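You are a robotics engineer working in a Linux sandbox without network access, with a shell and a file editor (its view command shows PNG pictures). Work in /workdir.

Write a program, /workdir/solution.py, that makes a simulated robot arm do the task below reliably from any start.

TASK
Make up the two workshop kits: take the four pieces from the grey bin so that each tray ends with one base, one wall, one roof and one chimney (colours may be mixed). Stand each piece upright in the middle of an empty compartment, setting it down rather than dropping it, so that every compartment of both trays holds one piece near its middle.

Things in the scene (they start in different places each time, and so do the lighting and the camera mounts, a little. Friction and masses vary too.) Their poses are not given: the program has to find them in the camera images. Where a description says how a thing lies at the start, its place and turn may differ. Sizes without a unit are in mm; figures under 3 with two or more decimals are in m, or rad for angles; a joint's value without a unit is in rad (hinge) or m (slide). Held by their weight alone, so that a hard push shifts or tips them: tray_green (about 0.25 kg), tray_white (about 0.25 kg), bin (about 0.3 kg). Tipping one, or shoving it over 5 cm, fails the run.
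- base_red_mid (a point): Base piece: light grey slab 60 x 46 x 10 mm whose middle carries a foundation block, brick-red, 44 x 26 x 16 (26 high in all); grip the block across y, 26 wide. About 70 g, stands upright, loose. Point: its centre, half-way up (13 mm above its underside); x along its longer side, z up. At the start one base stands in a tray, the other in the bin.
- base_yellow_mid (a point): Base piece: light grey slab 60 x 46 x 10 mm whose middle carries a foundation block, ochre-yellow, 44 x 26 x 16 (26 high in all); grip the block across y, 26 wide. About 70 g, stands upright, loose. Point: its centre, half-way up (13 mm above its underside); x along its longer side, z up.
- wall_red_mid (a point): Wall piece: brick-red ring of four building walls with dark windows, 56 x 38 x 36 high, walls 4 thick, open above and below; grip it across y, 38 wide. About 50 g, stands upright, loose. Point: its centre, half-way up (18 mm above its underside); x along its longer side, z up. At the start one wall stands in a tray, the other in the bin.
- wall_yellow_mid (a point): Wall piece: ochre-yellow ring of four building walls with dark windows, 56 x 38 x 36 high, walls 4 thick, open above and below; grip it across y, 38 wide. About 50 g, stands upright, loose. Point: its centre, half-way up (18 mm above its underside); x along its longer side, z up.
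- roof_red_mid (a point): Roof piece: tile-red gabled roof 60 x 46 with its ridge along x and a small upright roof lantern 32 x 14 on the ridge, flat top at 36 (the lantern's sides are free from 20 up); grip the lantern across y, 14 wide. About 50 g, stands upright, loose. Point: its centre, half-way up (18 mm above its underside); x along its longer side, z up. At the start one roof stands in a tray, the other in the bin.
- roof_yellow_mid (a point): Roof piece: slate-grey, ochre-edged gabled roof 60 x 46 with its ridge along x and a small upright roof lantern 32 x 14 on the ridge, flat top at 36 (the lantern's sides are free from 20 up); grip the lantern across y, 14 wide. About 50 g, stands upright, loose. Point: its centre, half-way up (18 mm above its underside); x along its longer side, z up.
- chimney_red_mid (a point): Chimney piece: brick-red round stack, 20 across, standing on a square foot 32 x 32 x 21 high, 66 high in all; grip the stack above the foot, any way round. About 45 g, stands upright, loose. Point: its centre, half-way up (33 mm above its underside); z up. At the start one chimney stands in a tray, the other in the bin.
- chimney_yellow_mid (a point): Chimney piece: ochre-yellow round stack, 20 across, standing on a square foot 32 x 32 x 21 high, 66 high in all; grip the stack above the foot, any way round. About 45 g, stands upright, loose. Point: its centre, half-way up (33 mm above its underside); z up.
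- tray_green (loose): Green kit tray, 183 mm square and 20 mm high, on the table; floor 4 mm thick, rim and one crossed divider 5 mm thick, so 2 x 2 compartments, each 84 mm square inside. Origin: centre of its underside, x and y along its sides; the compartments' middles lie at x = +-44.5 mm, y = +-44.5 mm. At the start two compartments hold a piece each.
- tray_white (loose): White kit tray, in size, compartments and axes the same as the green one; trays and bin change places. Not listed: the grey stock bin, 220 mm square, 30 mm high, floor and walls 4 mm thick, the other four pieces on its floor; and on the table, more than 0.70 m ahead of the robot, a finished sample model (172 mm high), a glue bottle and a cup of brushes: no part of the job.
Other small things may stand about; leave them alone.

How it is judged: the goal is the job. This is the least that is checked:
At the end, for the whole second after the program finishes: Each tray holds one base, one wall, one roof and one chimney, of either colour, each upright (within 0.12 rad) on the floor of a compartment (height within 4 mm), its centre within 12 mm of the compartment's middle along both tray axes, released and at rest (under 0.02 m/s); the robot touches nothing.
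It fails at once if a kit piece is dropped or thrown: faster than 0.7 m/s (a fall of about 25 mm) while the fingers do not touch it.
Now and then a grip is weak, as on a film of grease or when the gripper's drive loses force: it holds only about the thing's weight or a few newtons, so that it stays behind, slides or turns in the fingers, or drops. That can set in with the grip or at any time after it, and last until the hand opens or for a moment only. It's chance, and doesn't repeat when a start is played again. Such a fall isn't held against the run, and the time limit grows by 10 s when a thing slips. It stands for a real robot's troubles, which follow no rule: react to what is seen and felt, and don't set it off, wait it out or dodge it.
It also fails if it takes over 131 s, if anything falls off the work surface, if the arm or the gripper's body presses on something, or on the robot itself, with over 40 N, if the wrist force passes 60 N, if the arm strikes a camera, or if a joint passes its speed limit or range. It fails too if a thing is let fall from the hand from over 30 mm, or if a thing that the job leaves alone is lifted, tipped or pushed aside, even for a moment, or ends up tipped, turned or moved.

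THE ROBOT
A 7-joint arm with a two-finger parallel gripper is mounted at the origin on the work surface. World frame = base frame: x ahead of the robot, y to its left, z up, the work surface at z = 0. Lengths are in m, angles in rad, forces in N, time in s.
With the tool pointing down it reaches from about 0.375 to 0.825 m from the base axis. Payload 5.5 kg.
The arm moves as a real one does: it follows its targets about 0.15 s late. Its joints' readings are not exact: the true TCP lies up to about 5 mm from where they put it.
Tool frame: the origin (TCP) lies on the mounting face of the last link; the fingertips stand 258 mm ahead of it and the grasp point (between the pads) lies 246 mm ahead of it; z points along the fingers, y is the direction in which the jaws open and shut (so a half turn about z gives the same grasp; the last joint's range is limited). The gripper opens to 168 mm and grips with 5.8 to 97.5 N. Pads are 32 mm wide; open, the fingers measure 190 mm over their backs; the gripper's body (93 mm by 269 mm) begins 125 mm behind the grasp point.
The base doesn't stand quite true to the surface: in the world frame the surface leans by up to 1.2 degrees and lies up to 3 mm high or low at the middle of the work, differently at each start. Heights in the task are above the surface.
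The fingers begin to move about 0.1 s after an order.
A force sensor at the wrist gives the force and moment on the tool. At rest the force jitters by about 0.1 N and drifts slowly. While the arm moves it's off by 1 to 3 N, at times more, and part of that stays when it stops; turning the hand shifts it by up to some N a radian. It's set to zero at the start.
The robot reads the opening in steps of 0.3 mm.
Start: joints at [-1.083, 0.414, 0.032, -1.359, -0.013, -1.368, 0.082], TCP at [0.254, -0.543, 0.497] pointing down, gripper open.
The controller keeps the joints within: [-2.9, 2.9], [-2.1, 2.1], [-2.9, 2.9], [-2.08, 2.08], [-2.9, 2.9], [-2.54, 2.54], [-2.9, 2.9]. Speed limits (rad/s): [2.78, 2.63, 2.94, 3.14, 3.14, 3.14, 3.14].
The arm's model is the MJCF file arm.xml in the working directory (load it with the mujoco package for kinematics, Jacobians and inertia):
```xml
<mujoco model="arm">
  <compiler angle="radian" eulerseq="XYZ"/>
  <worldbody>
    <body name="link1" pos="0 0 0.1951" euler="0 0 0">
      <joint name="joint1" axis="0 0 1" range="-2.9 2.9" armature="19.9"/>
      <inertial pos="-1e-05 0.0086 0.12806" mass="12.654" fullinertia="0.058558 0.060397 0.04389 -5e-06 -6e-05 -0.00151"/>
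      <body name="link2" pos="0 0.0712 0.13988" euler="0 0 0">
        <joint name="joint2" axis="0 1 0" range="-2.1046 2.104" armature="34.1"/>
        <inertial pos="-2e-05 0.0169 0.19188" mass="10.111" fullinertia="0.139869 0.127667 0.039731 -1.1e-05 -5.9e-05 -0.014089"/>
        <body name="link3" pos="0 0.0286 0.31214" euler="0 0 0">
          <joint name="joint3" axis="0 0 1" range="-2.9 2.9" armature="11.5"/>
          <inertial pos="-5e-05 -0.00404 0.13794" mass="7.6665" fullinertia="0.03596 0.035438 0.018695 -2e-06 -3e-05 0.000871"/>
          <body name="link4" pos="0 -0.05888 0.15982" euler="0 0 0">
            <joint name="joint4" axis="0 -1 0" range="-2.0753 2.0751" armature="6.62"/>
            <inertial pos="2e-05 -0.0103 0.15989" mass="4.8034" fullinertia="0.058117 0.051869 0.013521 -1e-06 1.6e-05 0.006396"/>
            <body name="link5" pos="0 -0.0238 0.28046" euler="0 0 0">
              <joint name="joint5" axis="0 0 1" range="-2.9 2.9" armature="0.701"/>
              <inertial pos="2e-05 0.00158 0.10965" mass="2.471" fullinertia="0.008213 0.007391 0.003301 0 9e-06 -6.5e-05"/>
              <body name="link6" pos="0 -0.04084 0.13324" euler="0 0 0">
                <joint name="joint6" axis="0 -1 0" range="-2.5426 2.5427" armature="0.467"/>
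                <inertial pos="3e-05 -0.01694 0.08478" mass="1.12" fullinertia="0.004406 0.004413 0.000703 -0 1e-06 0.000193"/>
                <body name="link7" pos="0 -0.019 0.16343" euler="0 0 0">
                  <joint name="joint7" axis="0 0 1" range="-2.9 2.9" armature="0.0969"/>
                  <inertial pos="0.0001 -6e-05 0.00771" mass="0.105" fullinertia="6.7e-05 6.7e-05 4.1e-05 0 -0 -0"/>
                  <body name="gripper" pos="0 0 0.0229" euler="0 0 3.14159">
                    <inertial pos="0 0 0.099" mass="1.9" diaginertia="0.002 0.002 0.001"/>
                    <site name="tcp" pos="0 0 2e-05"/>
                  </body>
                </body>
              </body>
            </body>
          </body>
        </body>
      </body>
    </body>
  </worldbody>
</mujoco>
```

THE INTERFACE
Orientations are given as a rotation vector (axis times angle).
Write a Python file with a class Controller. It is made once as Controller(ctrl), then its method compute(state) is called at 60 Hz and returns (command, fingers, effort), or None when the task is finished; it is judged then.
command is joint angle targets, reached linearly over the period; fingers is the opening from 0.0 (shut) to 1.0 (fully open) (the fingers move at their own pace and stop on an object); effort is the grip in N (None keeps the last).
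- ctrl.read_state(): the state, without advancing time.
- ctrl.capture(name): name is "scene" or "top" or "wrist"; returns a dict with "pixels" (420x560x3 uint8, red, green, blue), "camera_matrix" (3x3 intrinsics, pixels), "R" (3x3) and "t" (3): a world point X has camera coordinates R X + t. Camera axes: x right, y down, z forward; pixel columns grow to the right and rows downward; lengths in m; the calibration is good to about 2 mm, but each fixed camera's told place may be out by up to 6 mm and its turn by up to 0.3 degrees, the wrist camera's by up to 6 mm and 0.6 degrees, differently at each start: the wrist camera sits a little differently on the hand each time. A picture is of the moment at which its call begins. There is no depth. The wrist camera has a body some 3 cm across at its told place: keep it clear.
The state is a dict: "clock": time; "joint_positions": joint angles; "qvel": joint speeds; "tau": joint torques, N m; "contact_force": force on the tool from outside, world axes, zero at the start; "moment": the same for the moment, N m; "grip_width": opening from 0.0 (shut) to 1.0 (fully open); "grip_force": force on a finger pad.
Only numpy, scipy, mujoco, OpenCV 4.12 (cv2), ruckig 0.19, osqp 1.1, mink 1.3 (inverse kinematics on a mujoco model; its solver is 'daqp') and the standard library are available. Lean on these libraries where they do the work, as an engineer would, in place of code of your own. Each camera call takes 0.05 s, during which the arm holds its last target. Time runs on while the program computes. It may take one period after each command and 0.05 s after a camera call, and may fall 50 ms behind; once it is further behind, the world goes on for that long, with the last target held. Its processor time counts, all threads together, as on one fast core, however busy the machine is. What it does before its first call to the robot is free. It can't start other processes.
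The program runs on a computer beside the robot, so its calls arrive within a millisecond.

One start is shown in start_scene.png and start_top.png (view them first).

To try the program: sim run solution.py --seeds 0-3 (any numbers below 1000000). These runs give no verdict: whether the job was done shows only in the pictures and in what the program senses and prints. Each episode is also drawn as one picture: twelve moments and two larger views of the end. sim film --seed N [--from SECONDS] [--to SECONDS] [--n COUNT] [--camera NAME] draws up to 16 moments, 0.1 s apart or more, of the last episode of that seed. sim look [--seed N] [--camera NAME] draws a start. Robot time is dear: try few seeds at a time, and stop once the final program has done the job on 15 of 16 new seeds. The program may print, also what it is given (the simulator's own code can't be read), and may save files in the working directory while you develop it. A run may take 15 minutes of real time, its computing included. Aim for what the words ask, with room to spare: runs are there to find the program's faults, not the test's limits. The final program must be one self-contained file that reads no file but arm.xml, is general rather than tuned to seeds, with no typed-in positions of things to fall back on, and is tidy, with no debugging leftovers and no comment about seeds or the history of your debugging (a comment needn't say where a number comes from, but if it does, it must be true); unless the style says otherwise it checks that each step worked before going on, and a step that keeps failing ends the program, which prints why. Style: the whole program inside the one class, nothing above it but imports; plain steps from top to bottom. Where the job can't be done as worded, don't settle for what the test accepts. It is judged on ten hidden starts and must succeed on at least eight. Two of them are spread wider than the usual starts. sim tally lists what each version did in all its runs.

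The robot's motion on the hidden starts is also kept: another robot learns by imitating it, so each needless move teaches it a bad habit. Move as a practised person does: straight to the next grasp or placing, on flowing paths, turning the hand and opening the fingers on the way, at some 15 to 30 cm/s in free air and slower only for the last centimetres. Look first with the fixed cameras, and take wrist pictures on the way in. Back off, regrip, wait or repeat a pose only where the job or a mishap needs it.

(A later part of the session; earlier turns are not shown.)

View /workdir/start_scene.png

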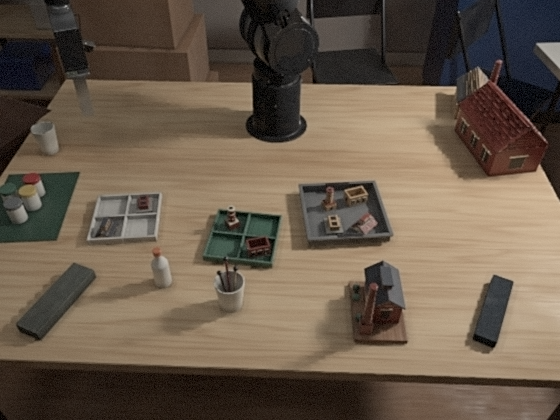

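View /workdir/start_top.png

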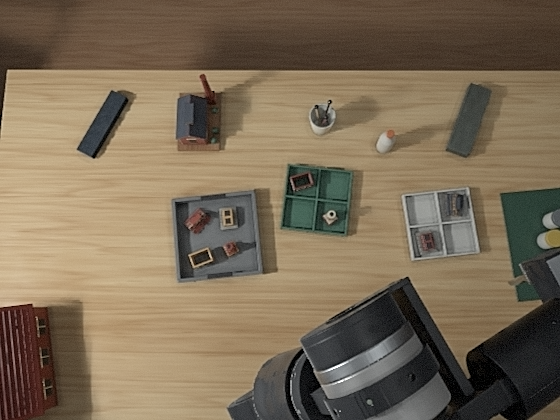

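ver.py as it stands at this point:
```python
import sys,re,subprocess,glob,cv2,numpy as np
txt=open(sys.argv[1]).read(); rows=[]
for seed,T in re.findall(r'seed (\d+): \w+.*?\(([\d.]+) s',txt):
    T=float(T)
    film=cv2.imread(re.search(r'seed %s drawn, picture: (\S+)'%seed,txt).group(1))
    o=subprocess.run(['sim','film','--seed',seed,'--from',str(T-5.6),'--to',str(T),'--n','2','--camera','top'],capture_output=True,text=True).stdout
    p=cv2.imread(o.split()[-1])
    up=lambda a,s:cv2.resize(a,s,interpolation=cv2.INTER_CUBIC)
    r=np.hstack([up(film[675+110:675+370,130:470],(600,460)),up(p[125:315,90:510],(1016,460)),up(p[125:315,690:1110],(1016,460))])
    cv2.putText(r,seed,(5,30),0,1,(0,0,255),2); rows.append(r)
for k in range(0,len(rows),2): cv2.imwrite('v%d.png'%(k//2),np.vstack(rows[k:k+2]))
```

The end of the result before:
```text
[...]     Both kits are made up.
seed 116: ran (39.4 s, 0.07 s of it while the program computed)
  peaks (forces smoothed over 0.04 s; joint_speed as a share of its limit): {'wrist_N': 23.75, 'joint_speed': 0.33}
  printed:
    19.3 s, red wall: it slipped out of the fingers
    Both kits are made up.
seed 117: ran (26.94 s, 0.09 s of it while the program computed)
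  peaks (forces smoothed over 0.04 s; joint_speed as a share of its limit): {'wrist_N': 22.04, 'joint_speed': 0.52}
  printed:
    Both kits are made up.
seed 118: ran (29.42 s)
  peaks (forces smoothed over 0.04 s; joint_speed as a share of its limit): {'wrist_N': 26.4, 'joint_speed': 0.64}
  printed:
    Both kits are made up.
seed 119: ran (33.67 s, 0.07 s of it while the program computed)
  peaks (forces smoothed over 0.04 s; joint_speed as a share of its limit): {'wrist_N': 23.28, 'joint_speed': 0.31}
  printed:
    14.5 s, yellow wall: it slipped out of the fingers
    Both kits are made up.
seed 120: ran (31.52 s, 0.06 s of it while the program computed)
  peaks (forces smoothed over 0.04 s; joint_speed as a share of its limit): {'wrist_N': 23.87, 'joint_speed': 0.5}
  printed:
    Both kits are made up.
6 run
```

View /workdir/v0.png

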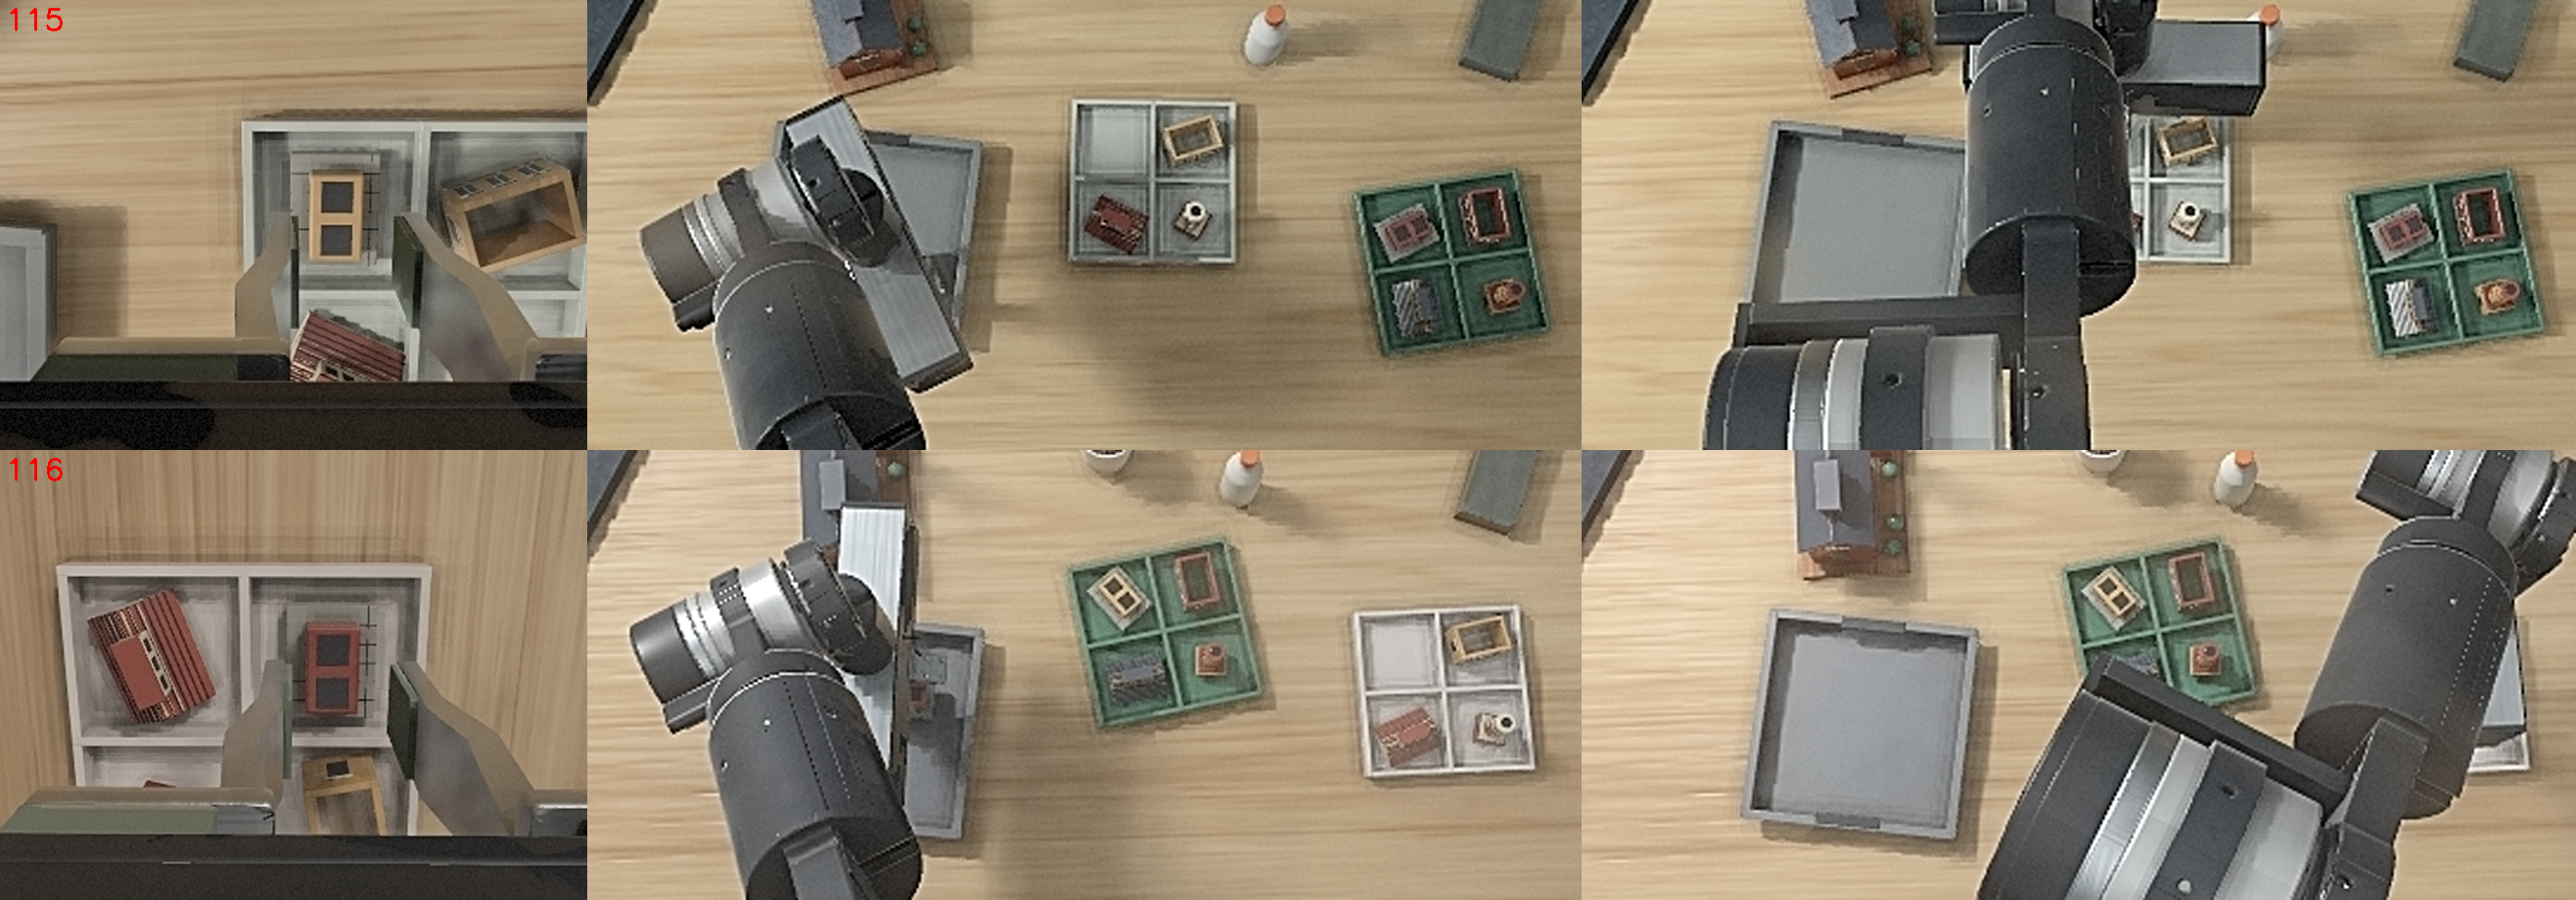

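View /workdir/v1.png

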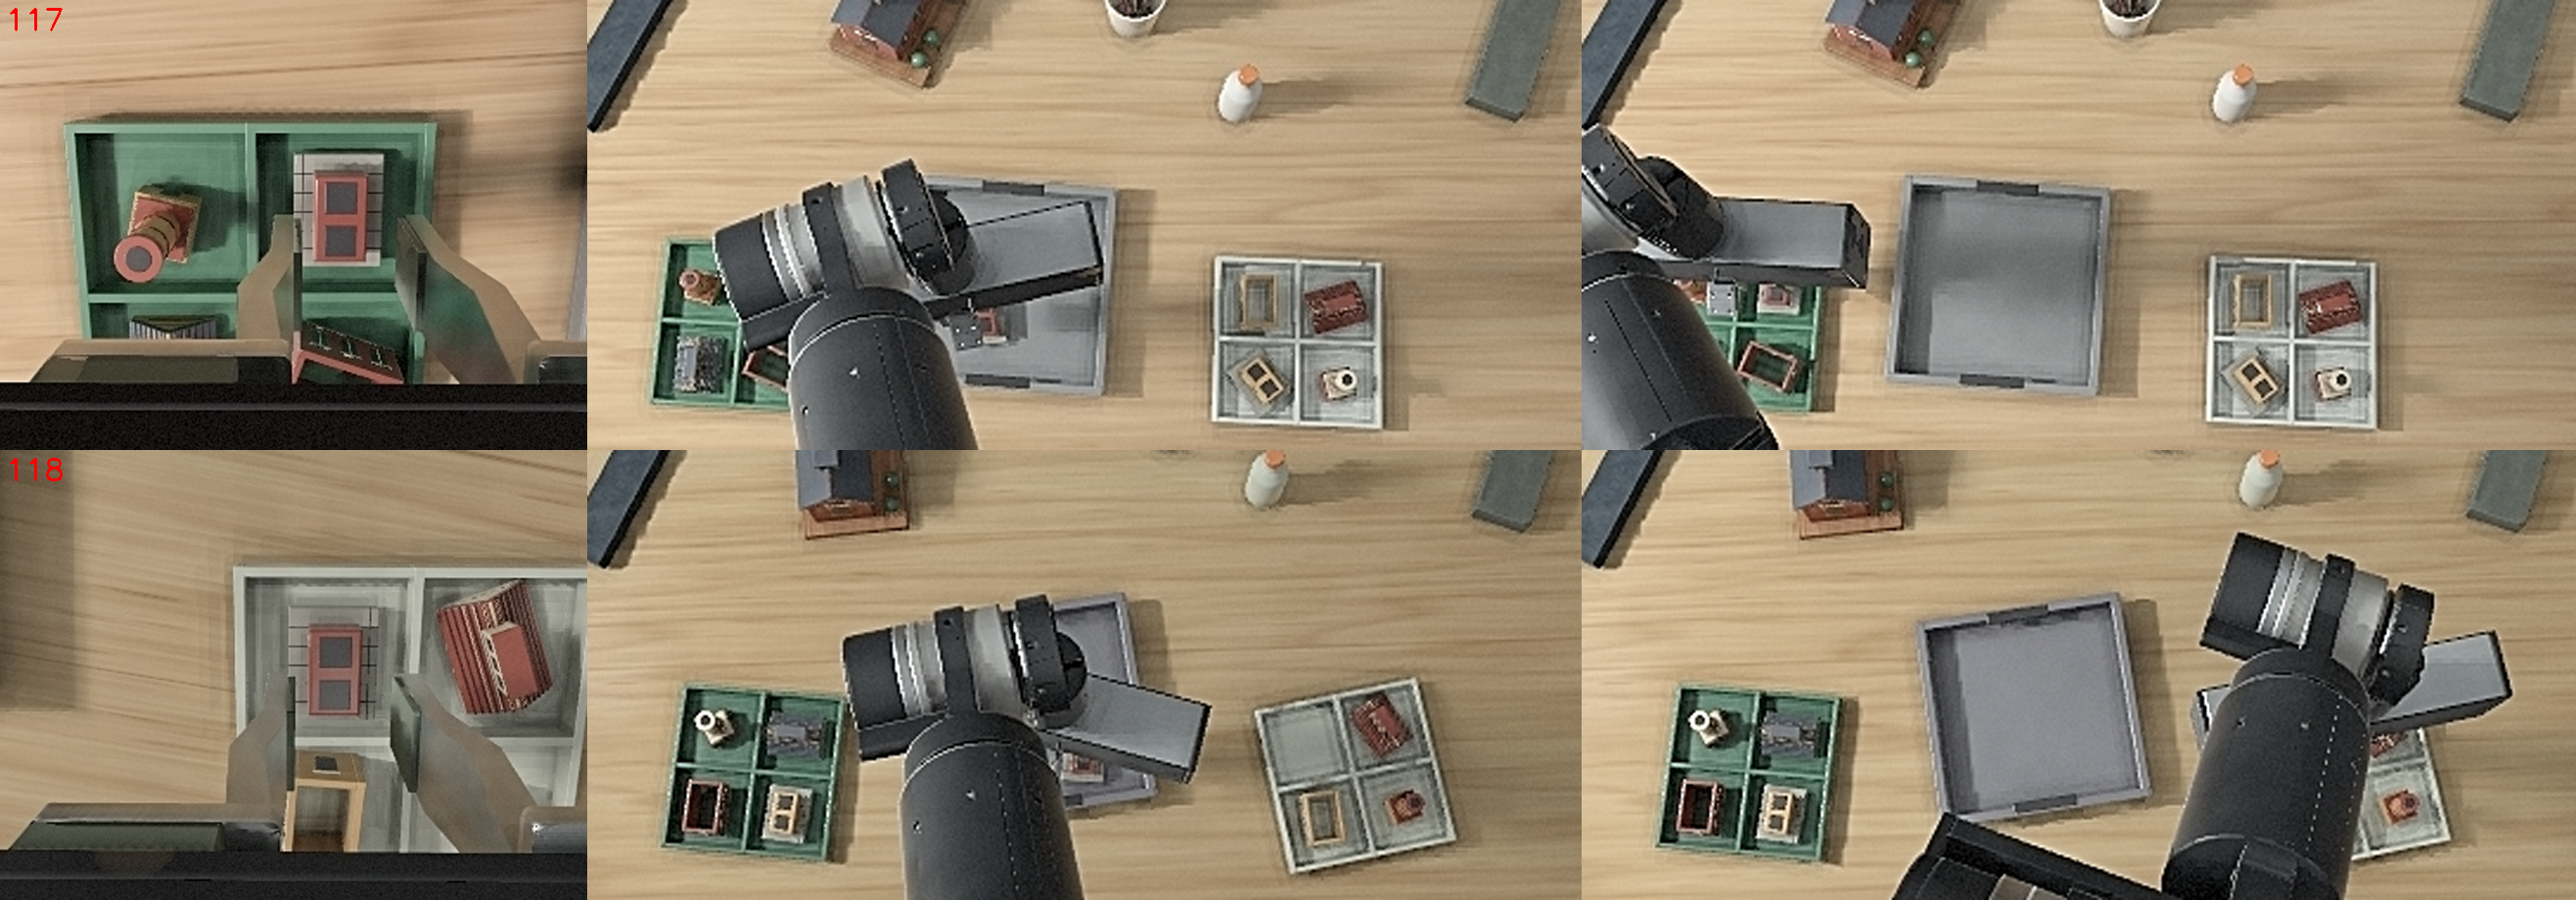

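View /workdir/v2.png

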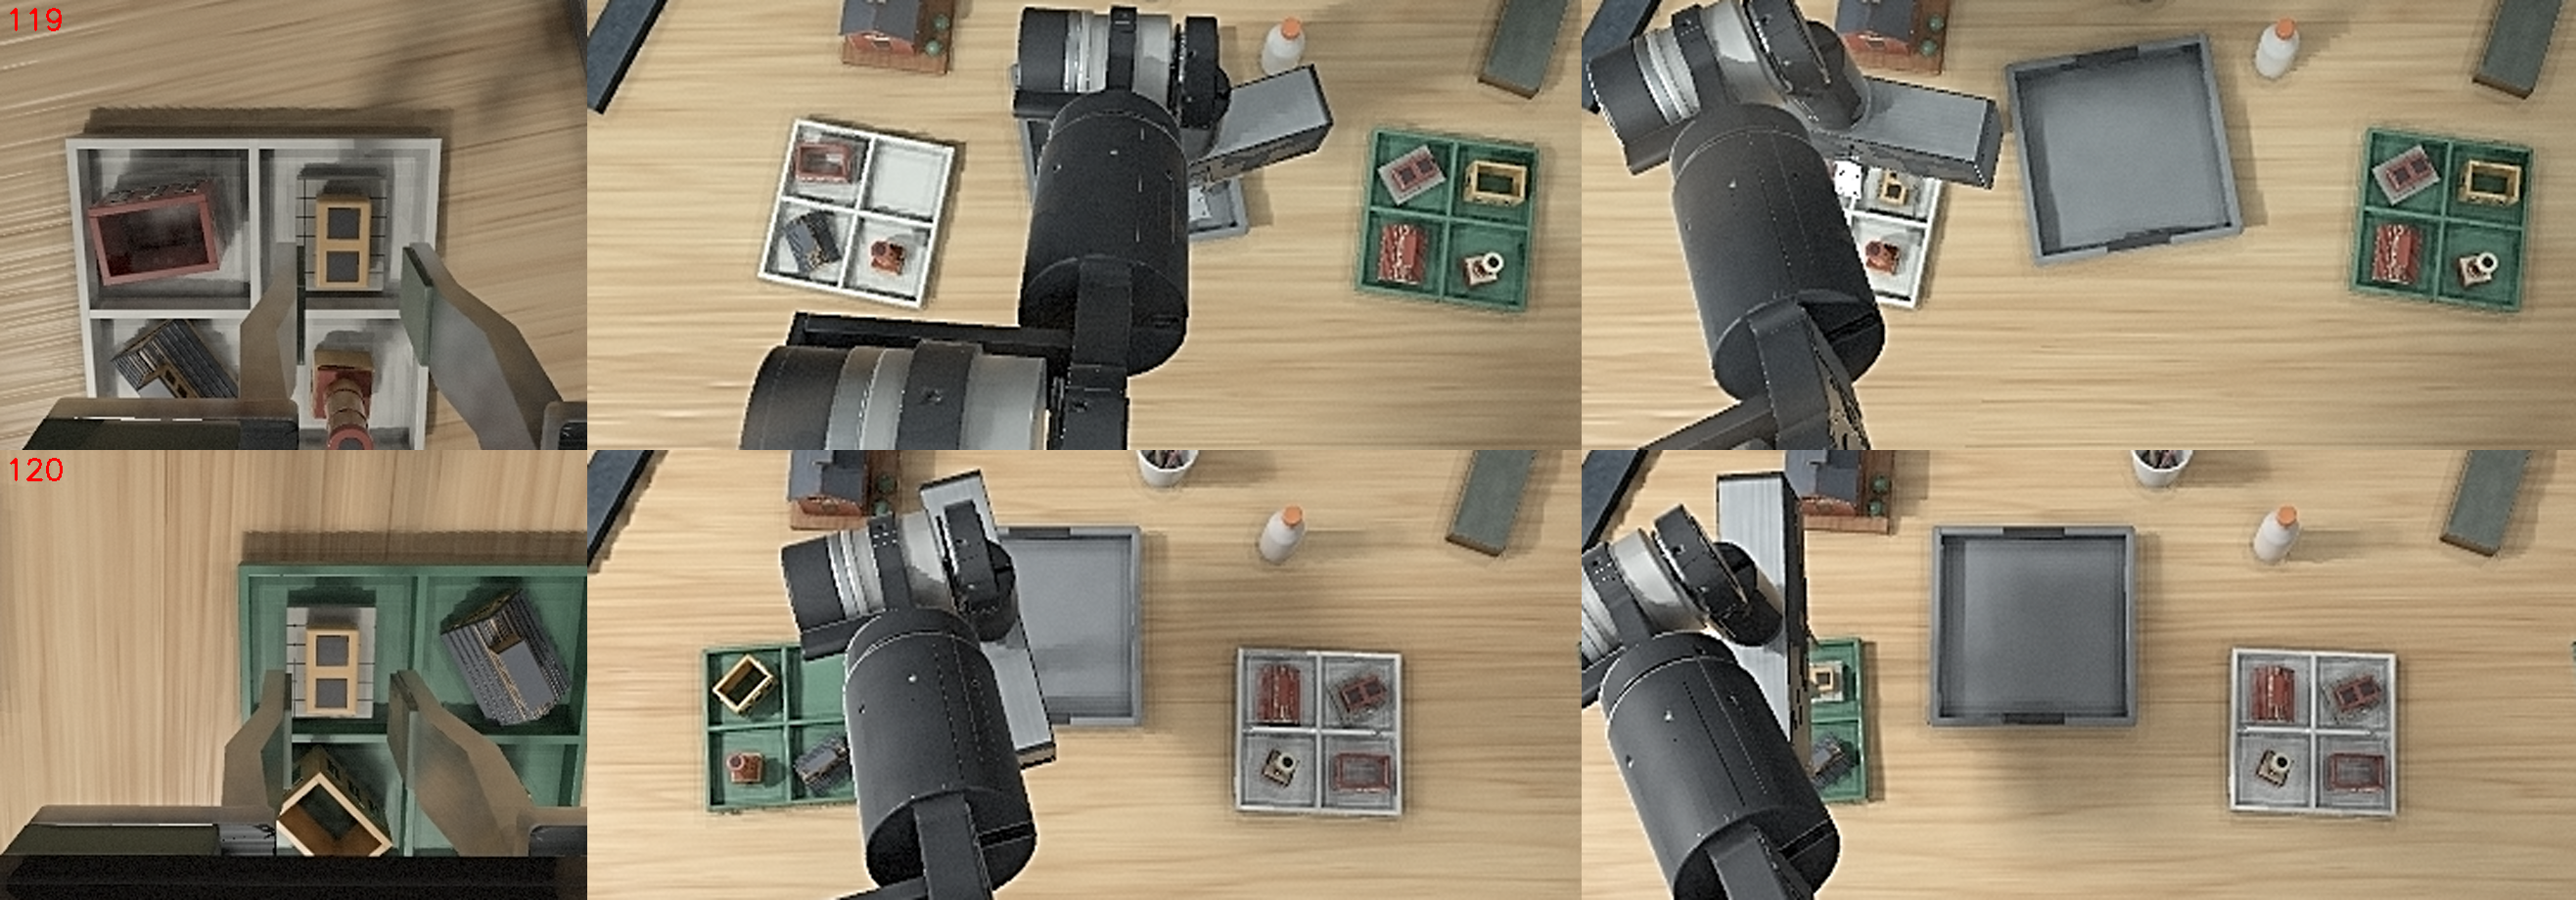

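```bash
cd /workdir && a=$(sim film --seed 116 --from 18.9 --to 19.8 --n 8 --camera wrist | awk '{print $2}'); b=$(sim film --seed 119 --from 14.1 --to 15.0 --n 8 --camera wrist | awk '{print $2}'); python -c "
import cv2,numpy as np; cv2.imwrite('m.png',np.vstack([cv2.imread('$a'),cv2.imread('$b')]))"; sim run solution.py --seeds 121-125 2>&1 | tee final5.txt | grep -v drawn; python ver.py final5.txt
```

View /workdir/m.png

View /workdir/v0.png

View /workdir/v1.png

View /workdir/v2.png

```text
seed 121: ran (27.32 s, 0.07 s of it while the program computed)
  peaks (forces smoothed over 0.04 s; joint_speed as a share of its limit): {'wrist_N': 23.72, 'joint_speed': 0.46}
  printed:
    Both kits are made up.
seed 122: ran (31.01 s, 0.06 s of it while the program computed)
  peaks (forces smoothed over 0.04 s; joint_speed as a share of its limit): {'wrist_N': 22.72, 'joint_speed': 0.38}
  printed:
    Both kits are made up.
seed 123: ran (33.84 s, 0.07 s of it while the program computed)
  peaks (forces smoothed over 0.04 s; joint_speed as a share of its limit): {'wrist_N': 23.31, 'joint_speed': 0.59}
  printed:
    20.6 s, yellow roof: it slipped out of the fingers
    Both kits are made up.
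seed 124: ran (28.38 s, 0.07 s of it while the program computed)
  peaks (forces smoothed over 0.04 s; joint_speed as a share of its limit): {'wrist_N': 22.29, 'joint_speed': 0.46}
  printed:
    Both kits are made up.
seed 125: ran (32.74 s, 0.07 s of it while the program computed)
  peaks (forces smoothed over 0.04 s; joint_speed as a share of its limit): {'wrist_N': 21.04, 'joint_speed': 0.33}
  printed:
    Both kits are made up.
5 run
```

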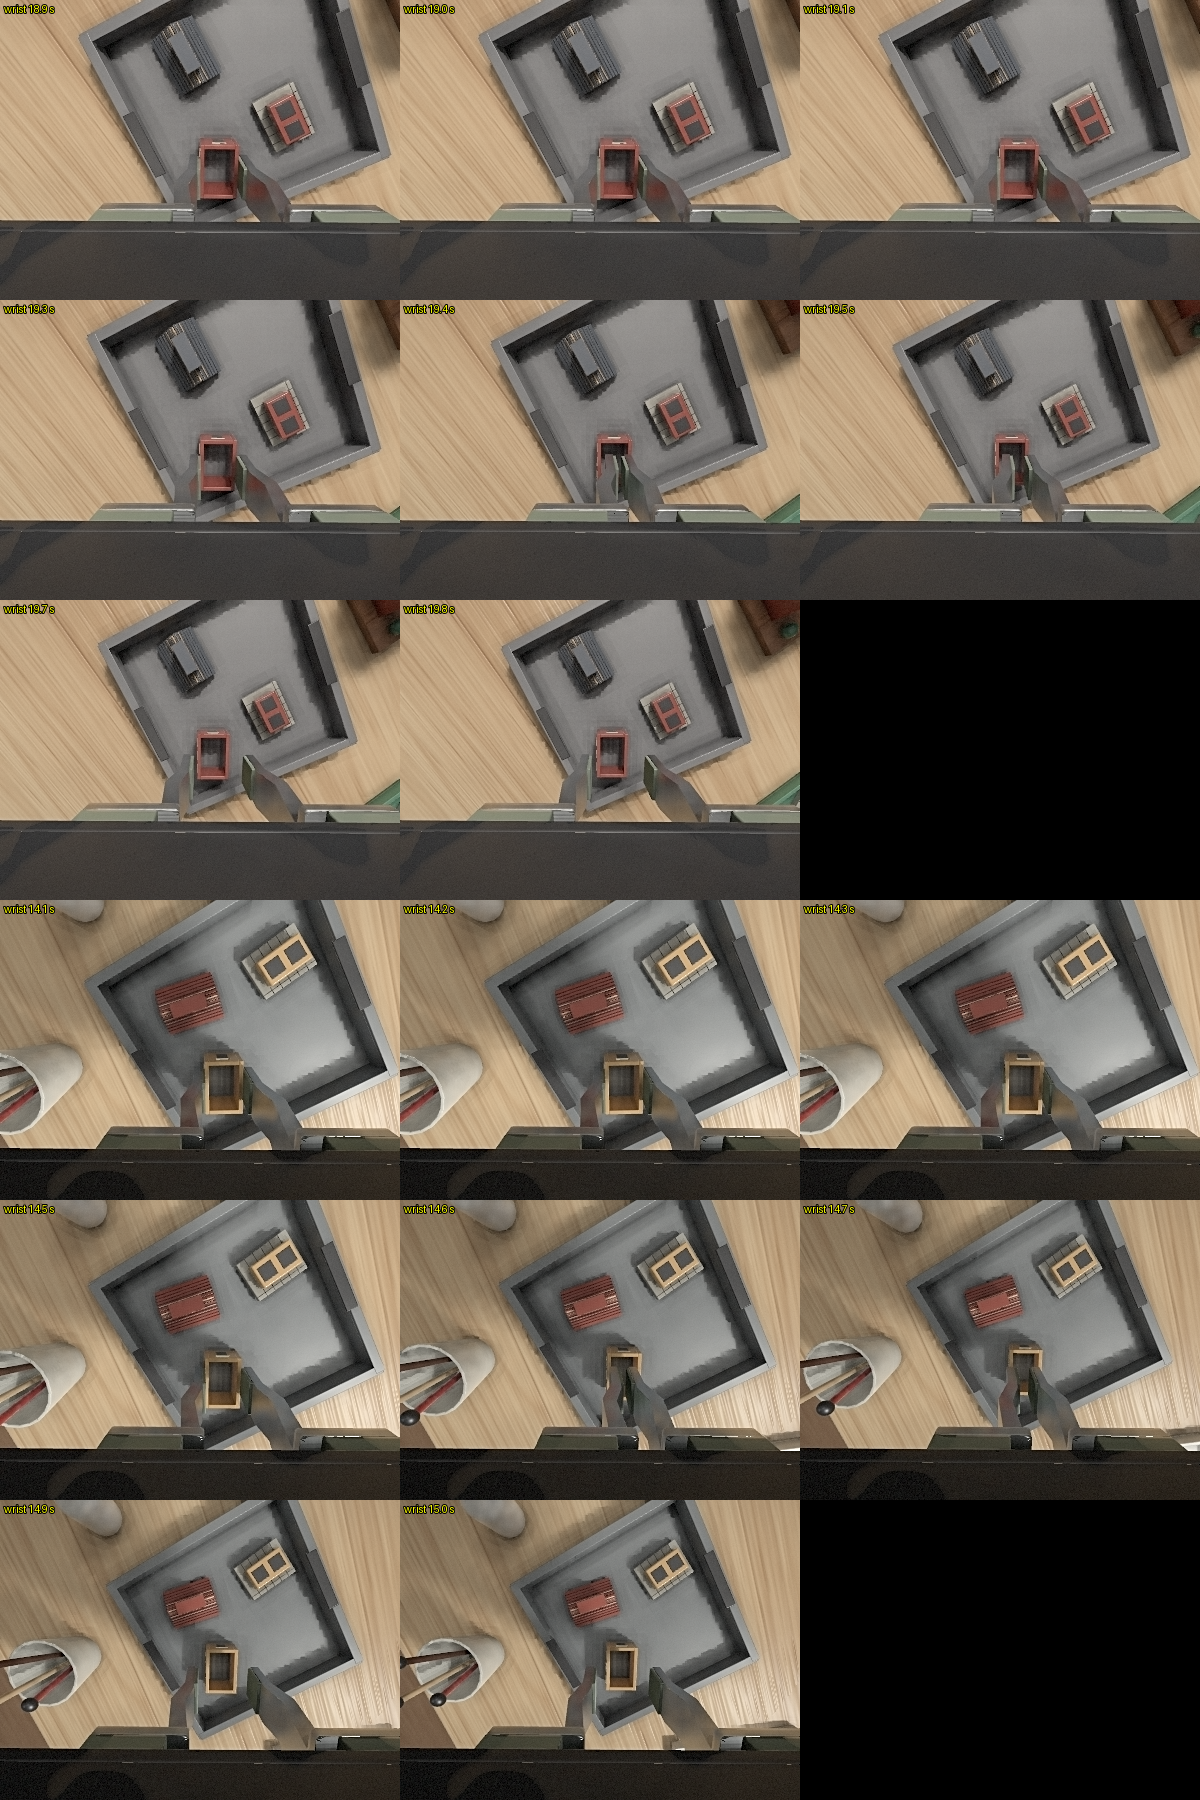

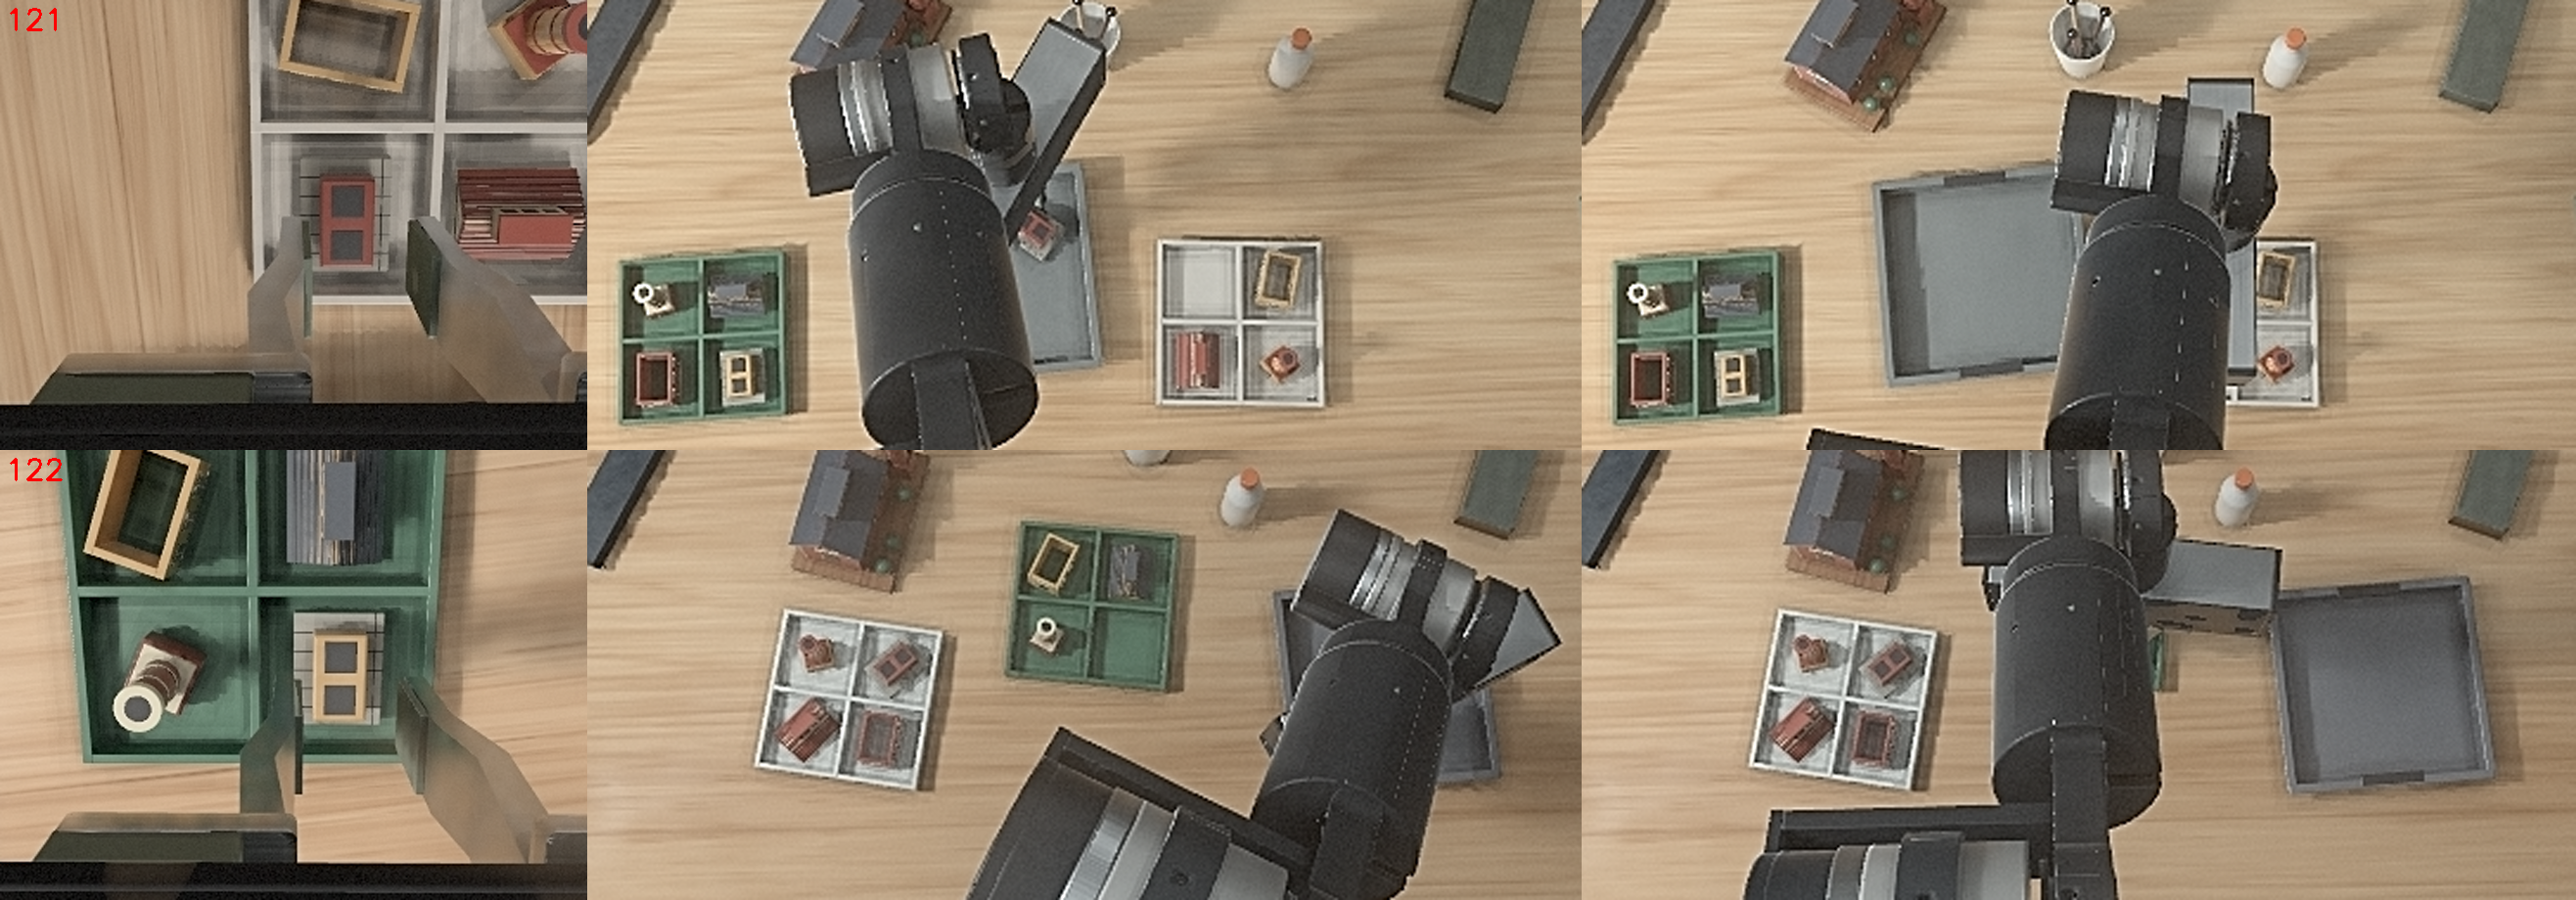

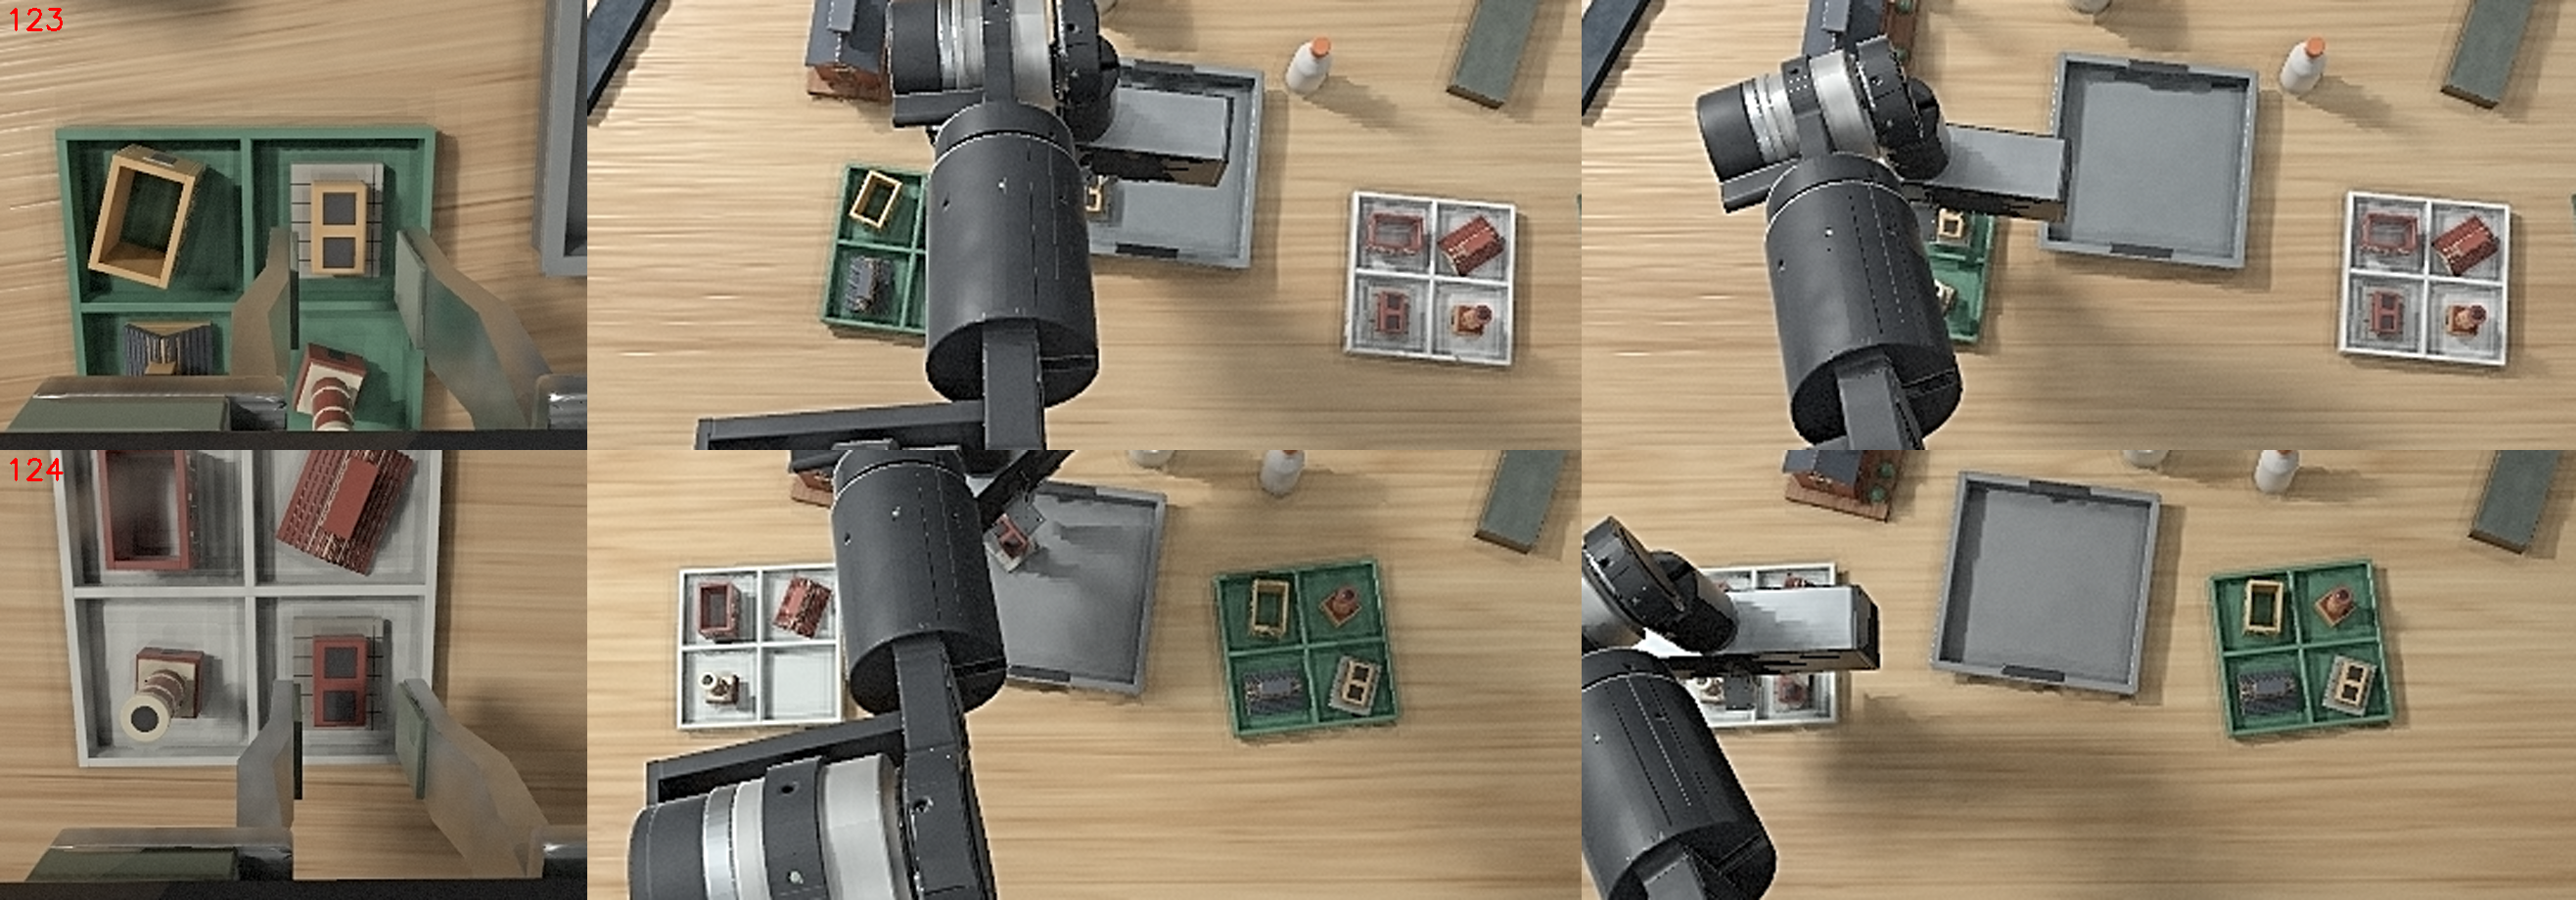

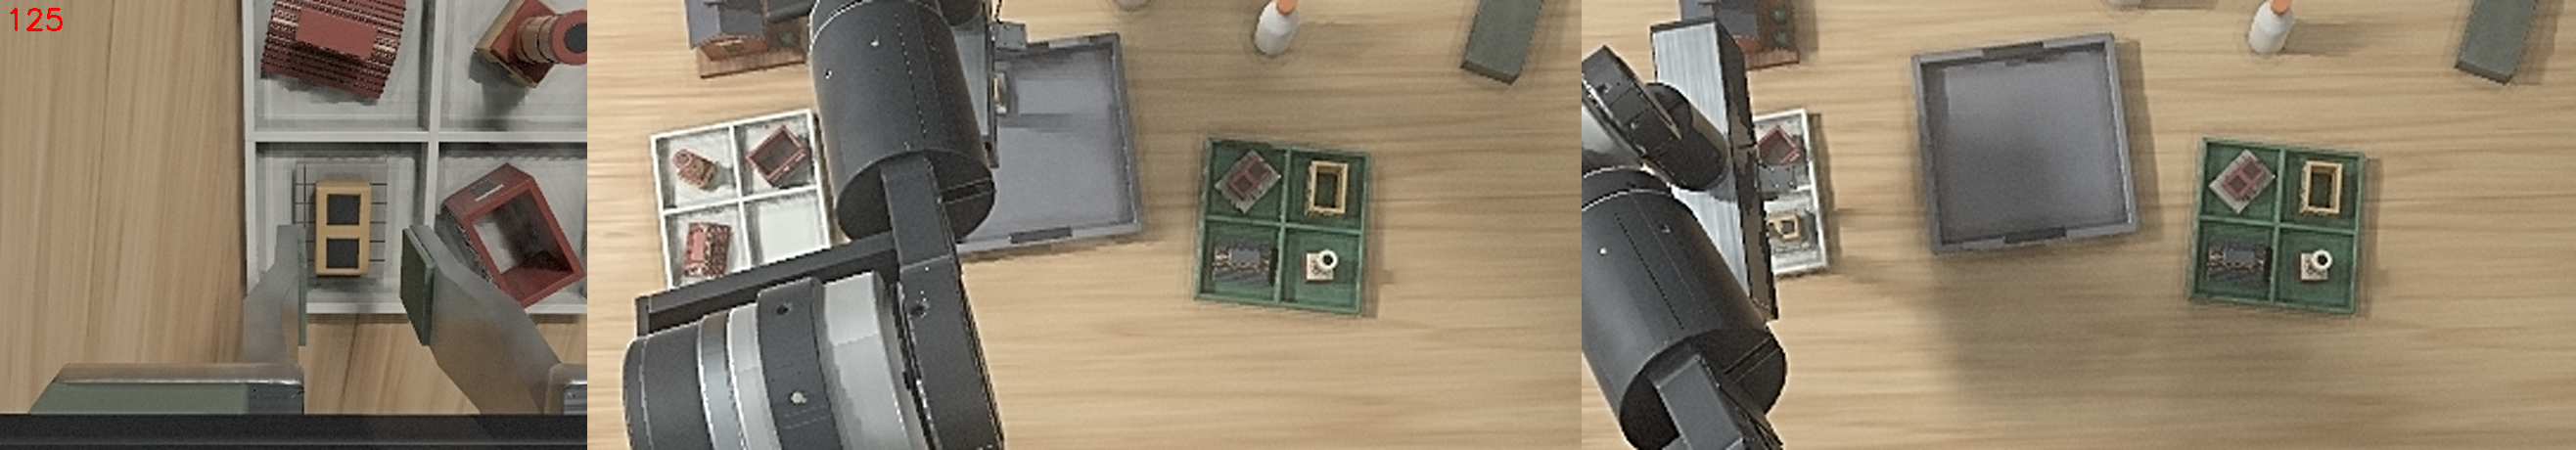

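```bash
cd /workdir && md5sum solution.py; sim tally | tail -5; grep -nE "seed|debug|TODO|pickle|open\(" solution.py; grep -n "print(" solution.py
```

```text
bf333dc8a832afac8d0f26913b8362bd  solution.py
version 6, dev.py: 4 runs, on seeds 6-9; peak wrist force 25 N, highest fall 74 mm, largest shift of a thing to be left alone 0 mm
version 7, dev.py: 8 runs, on seeds 10-17; peak wrist force 30 N, highest fall 0 mm, largest shift of a thing to be left alone 0 mm
version 8, dev.py: 6 runs, on seeds 18-23; peak wrist force 28 N, highest fall 65 mm, largest shift of a thing to be left alone 5 mm
version 9, solution.py: 10 runs, on seeds 100-109; peak wrist force 26 N, highest fall 0 mm, largest shift of a thing to be left alone 0 mm
version 10, solution.py as it stands: 17 runs, on seeds 105,110-125; peak wrist force 26 N, highest fall 0 mm, largest shift of a thing to be left alone 0 mm
84:            print("Giving up:", why)
107:                print(f"{self.clock:.1f} s, {piece.colour} {piece.kind}: {what}")
111:        print("Both kits are made up.")
```

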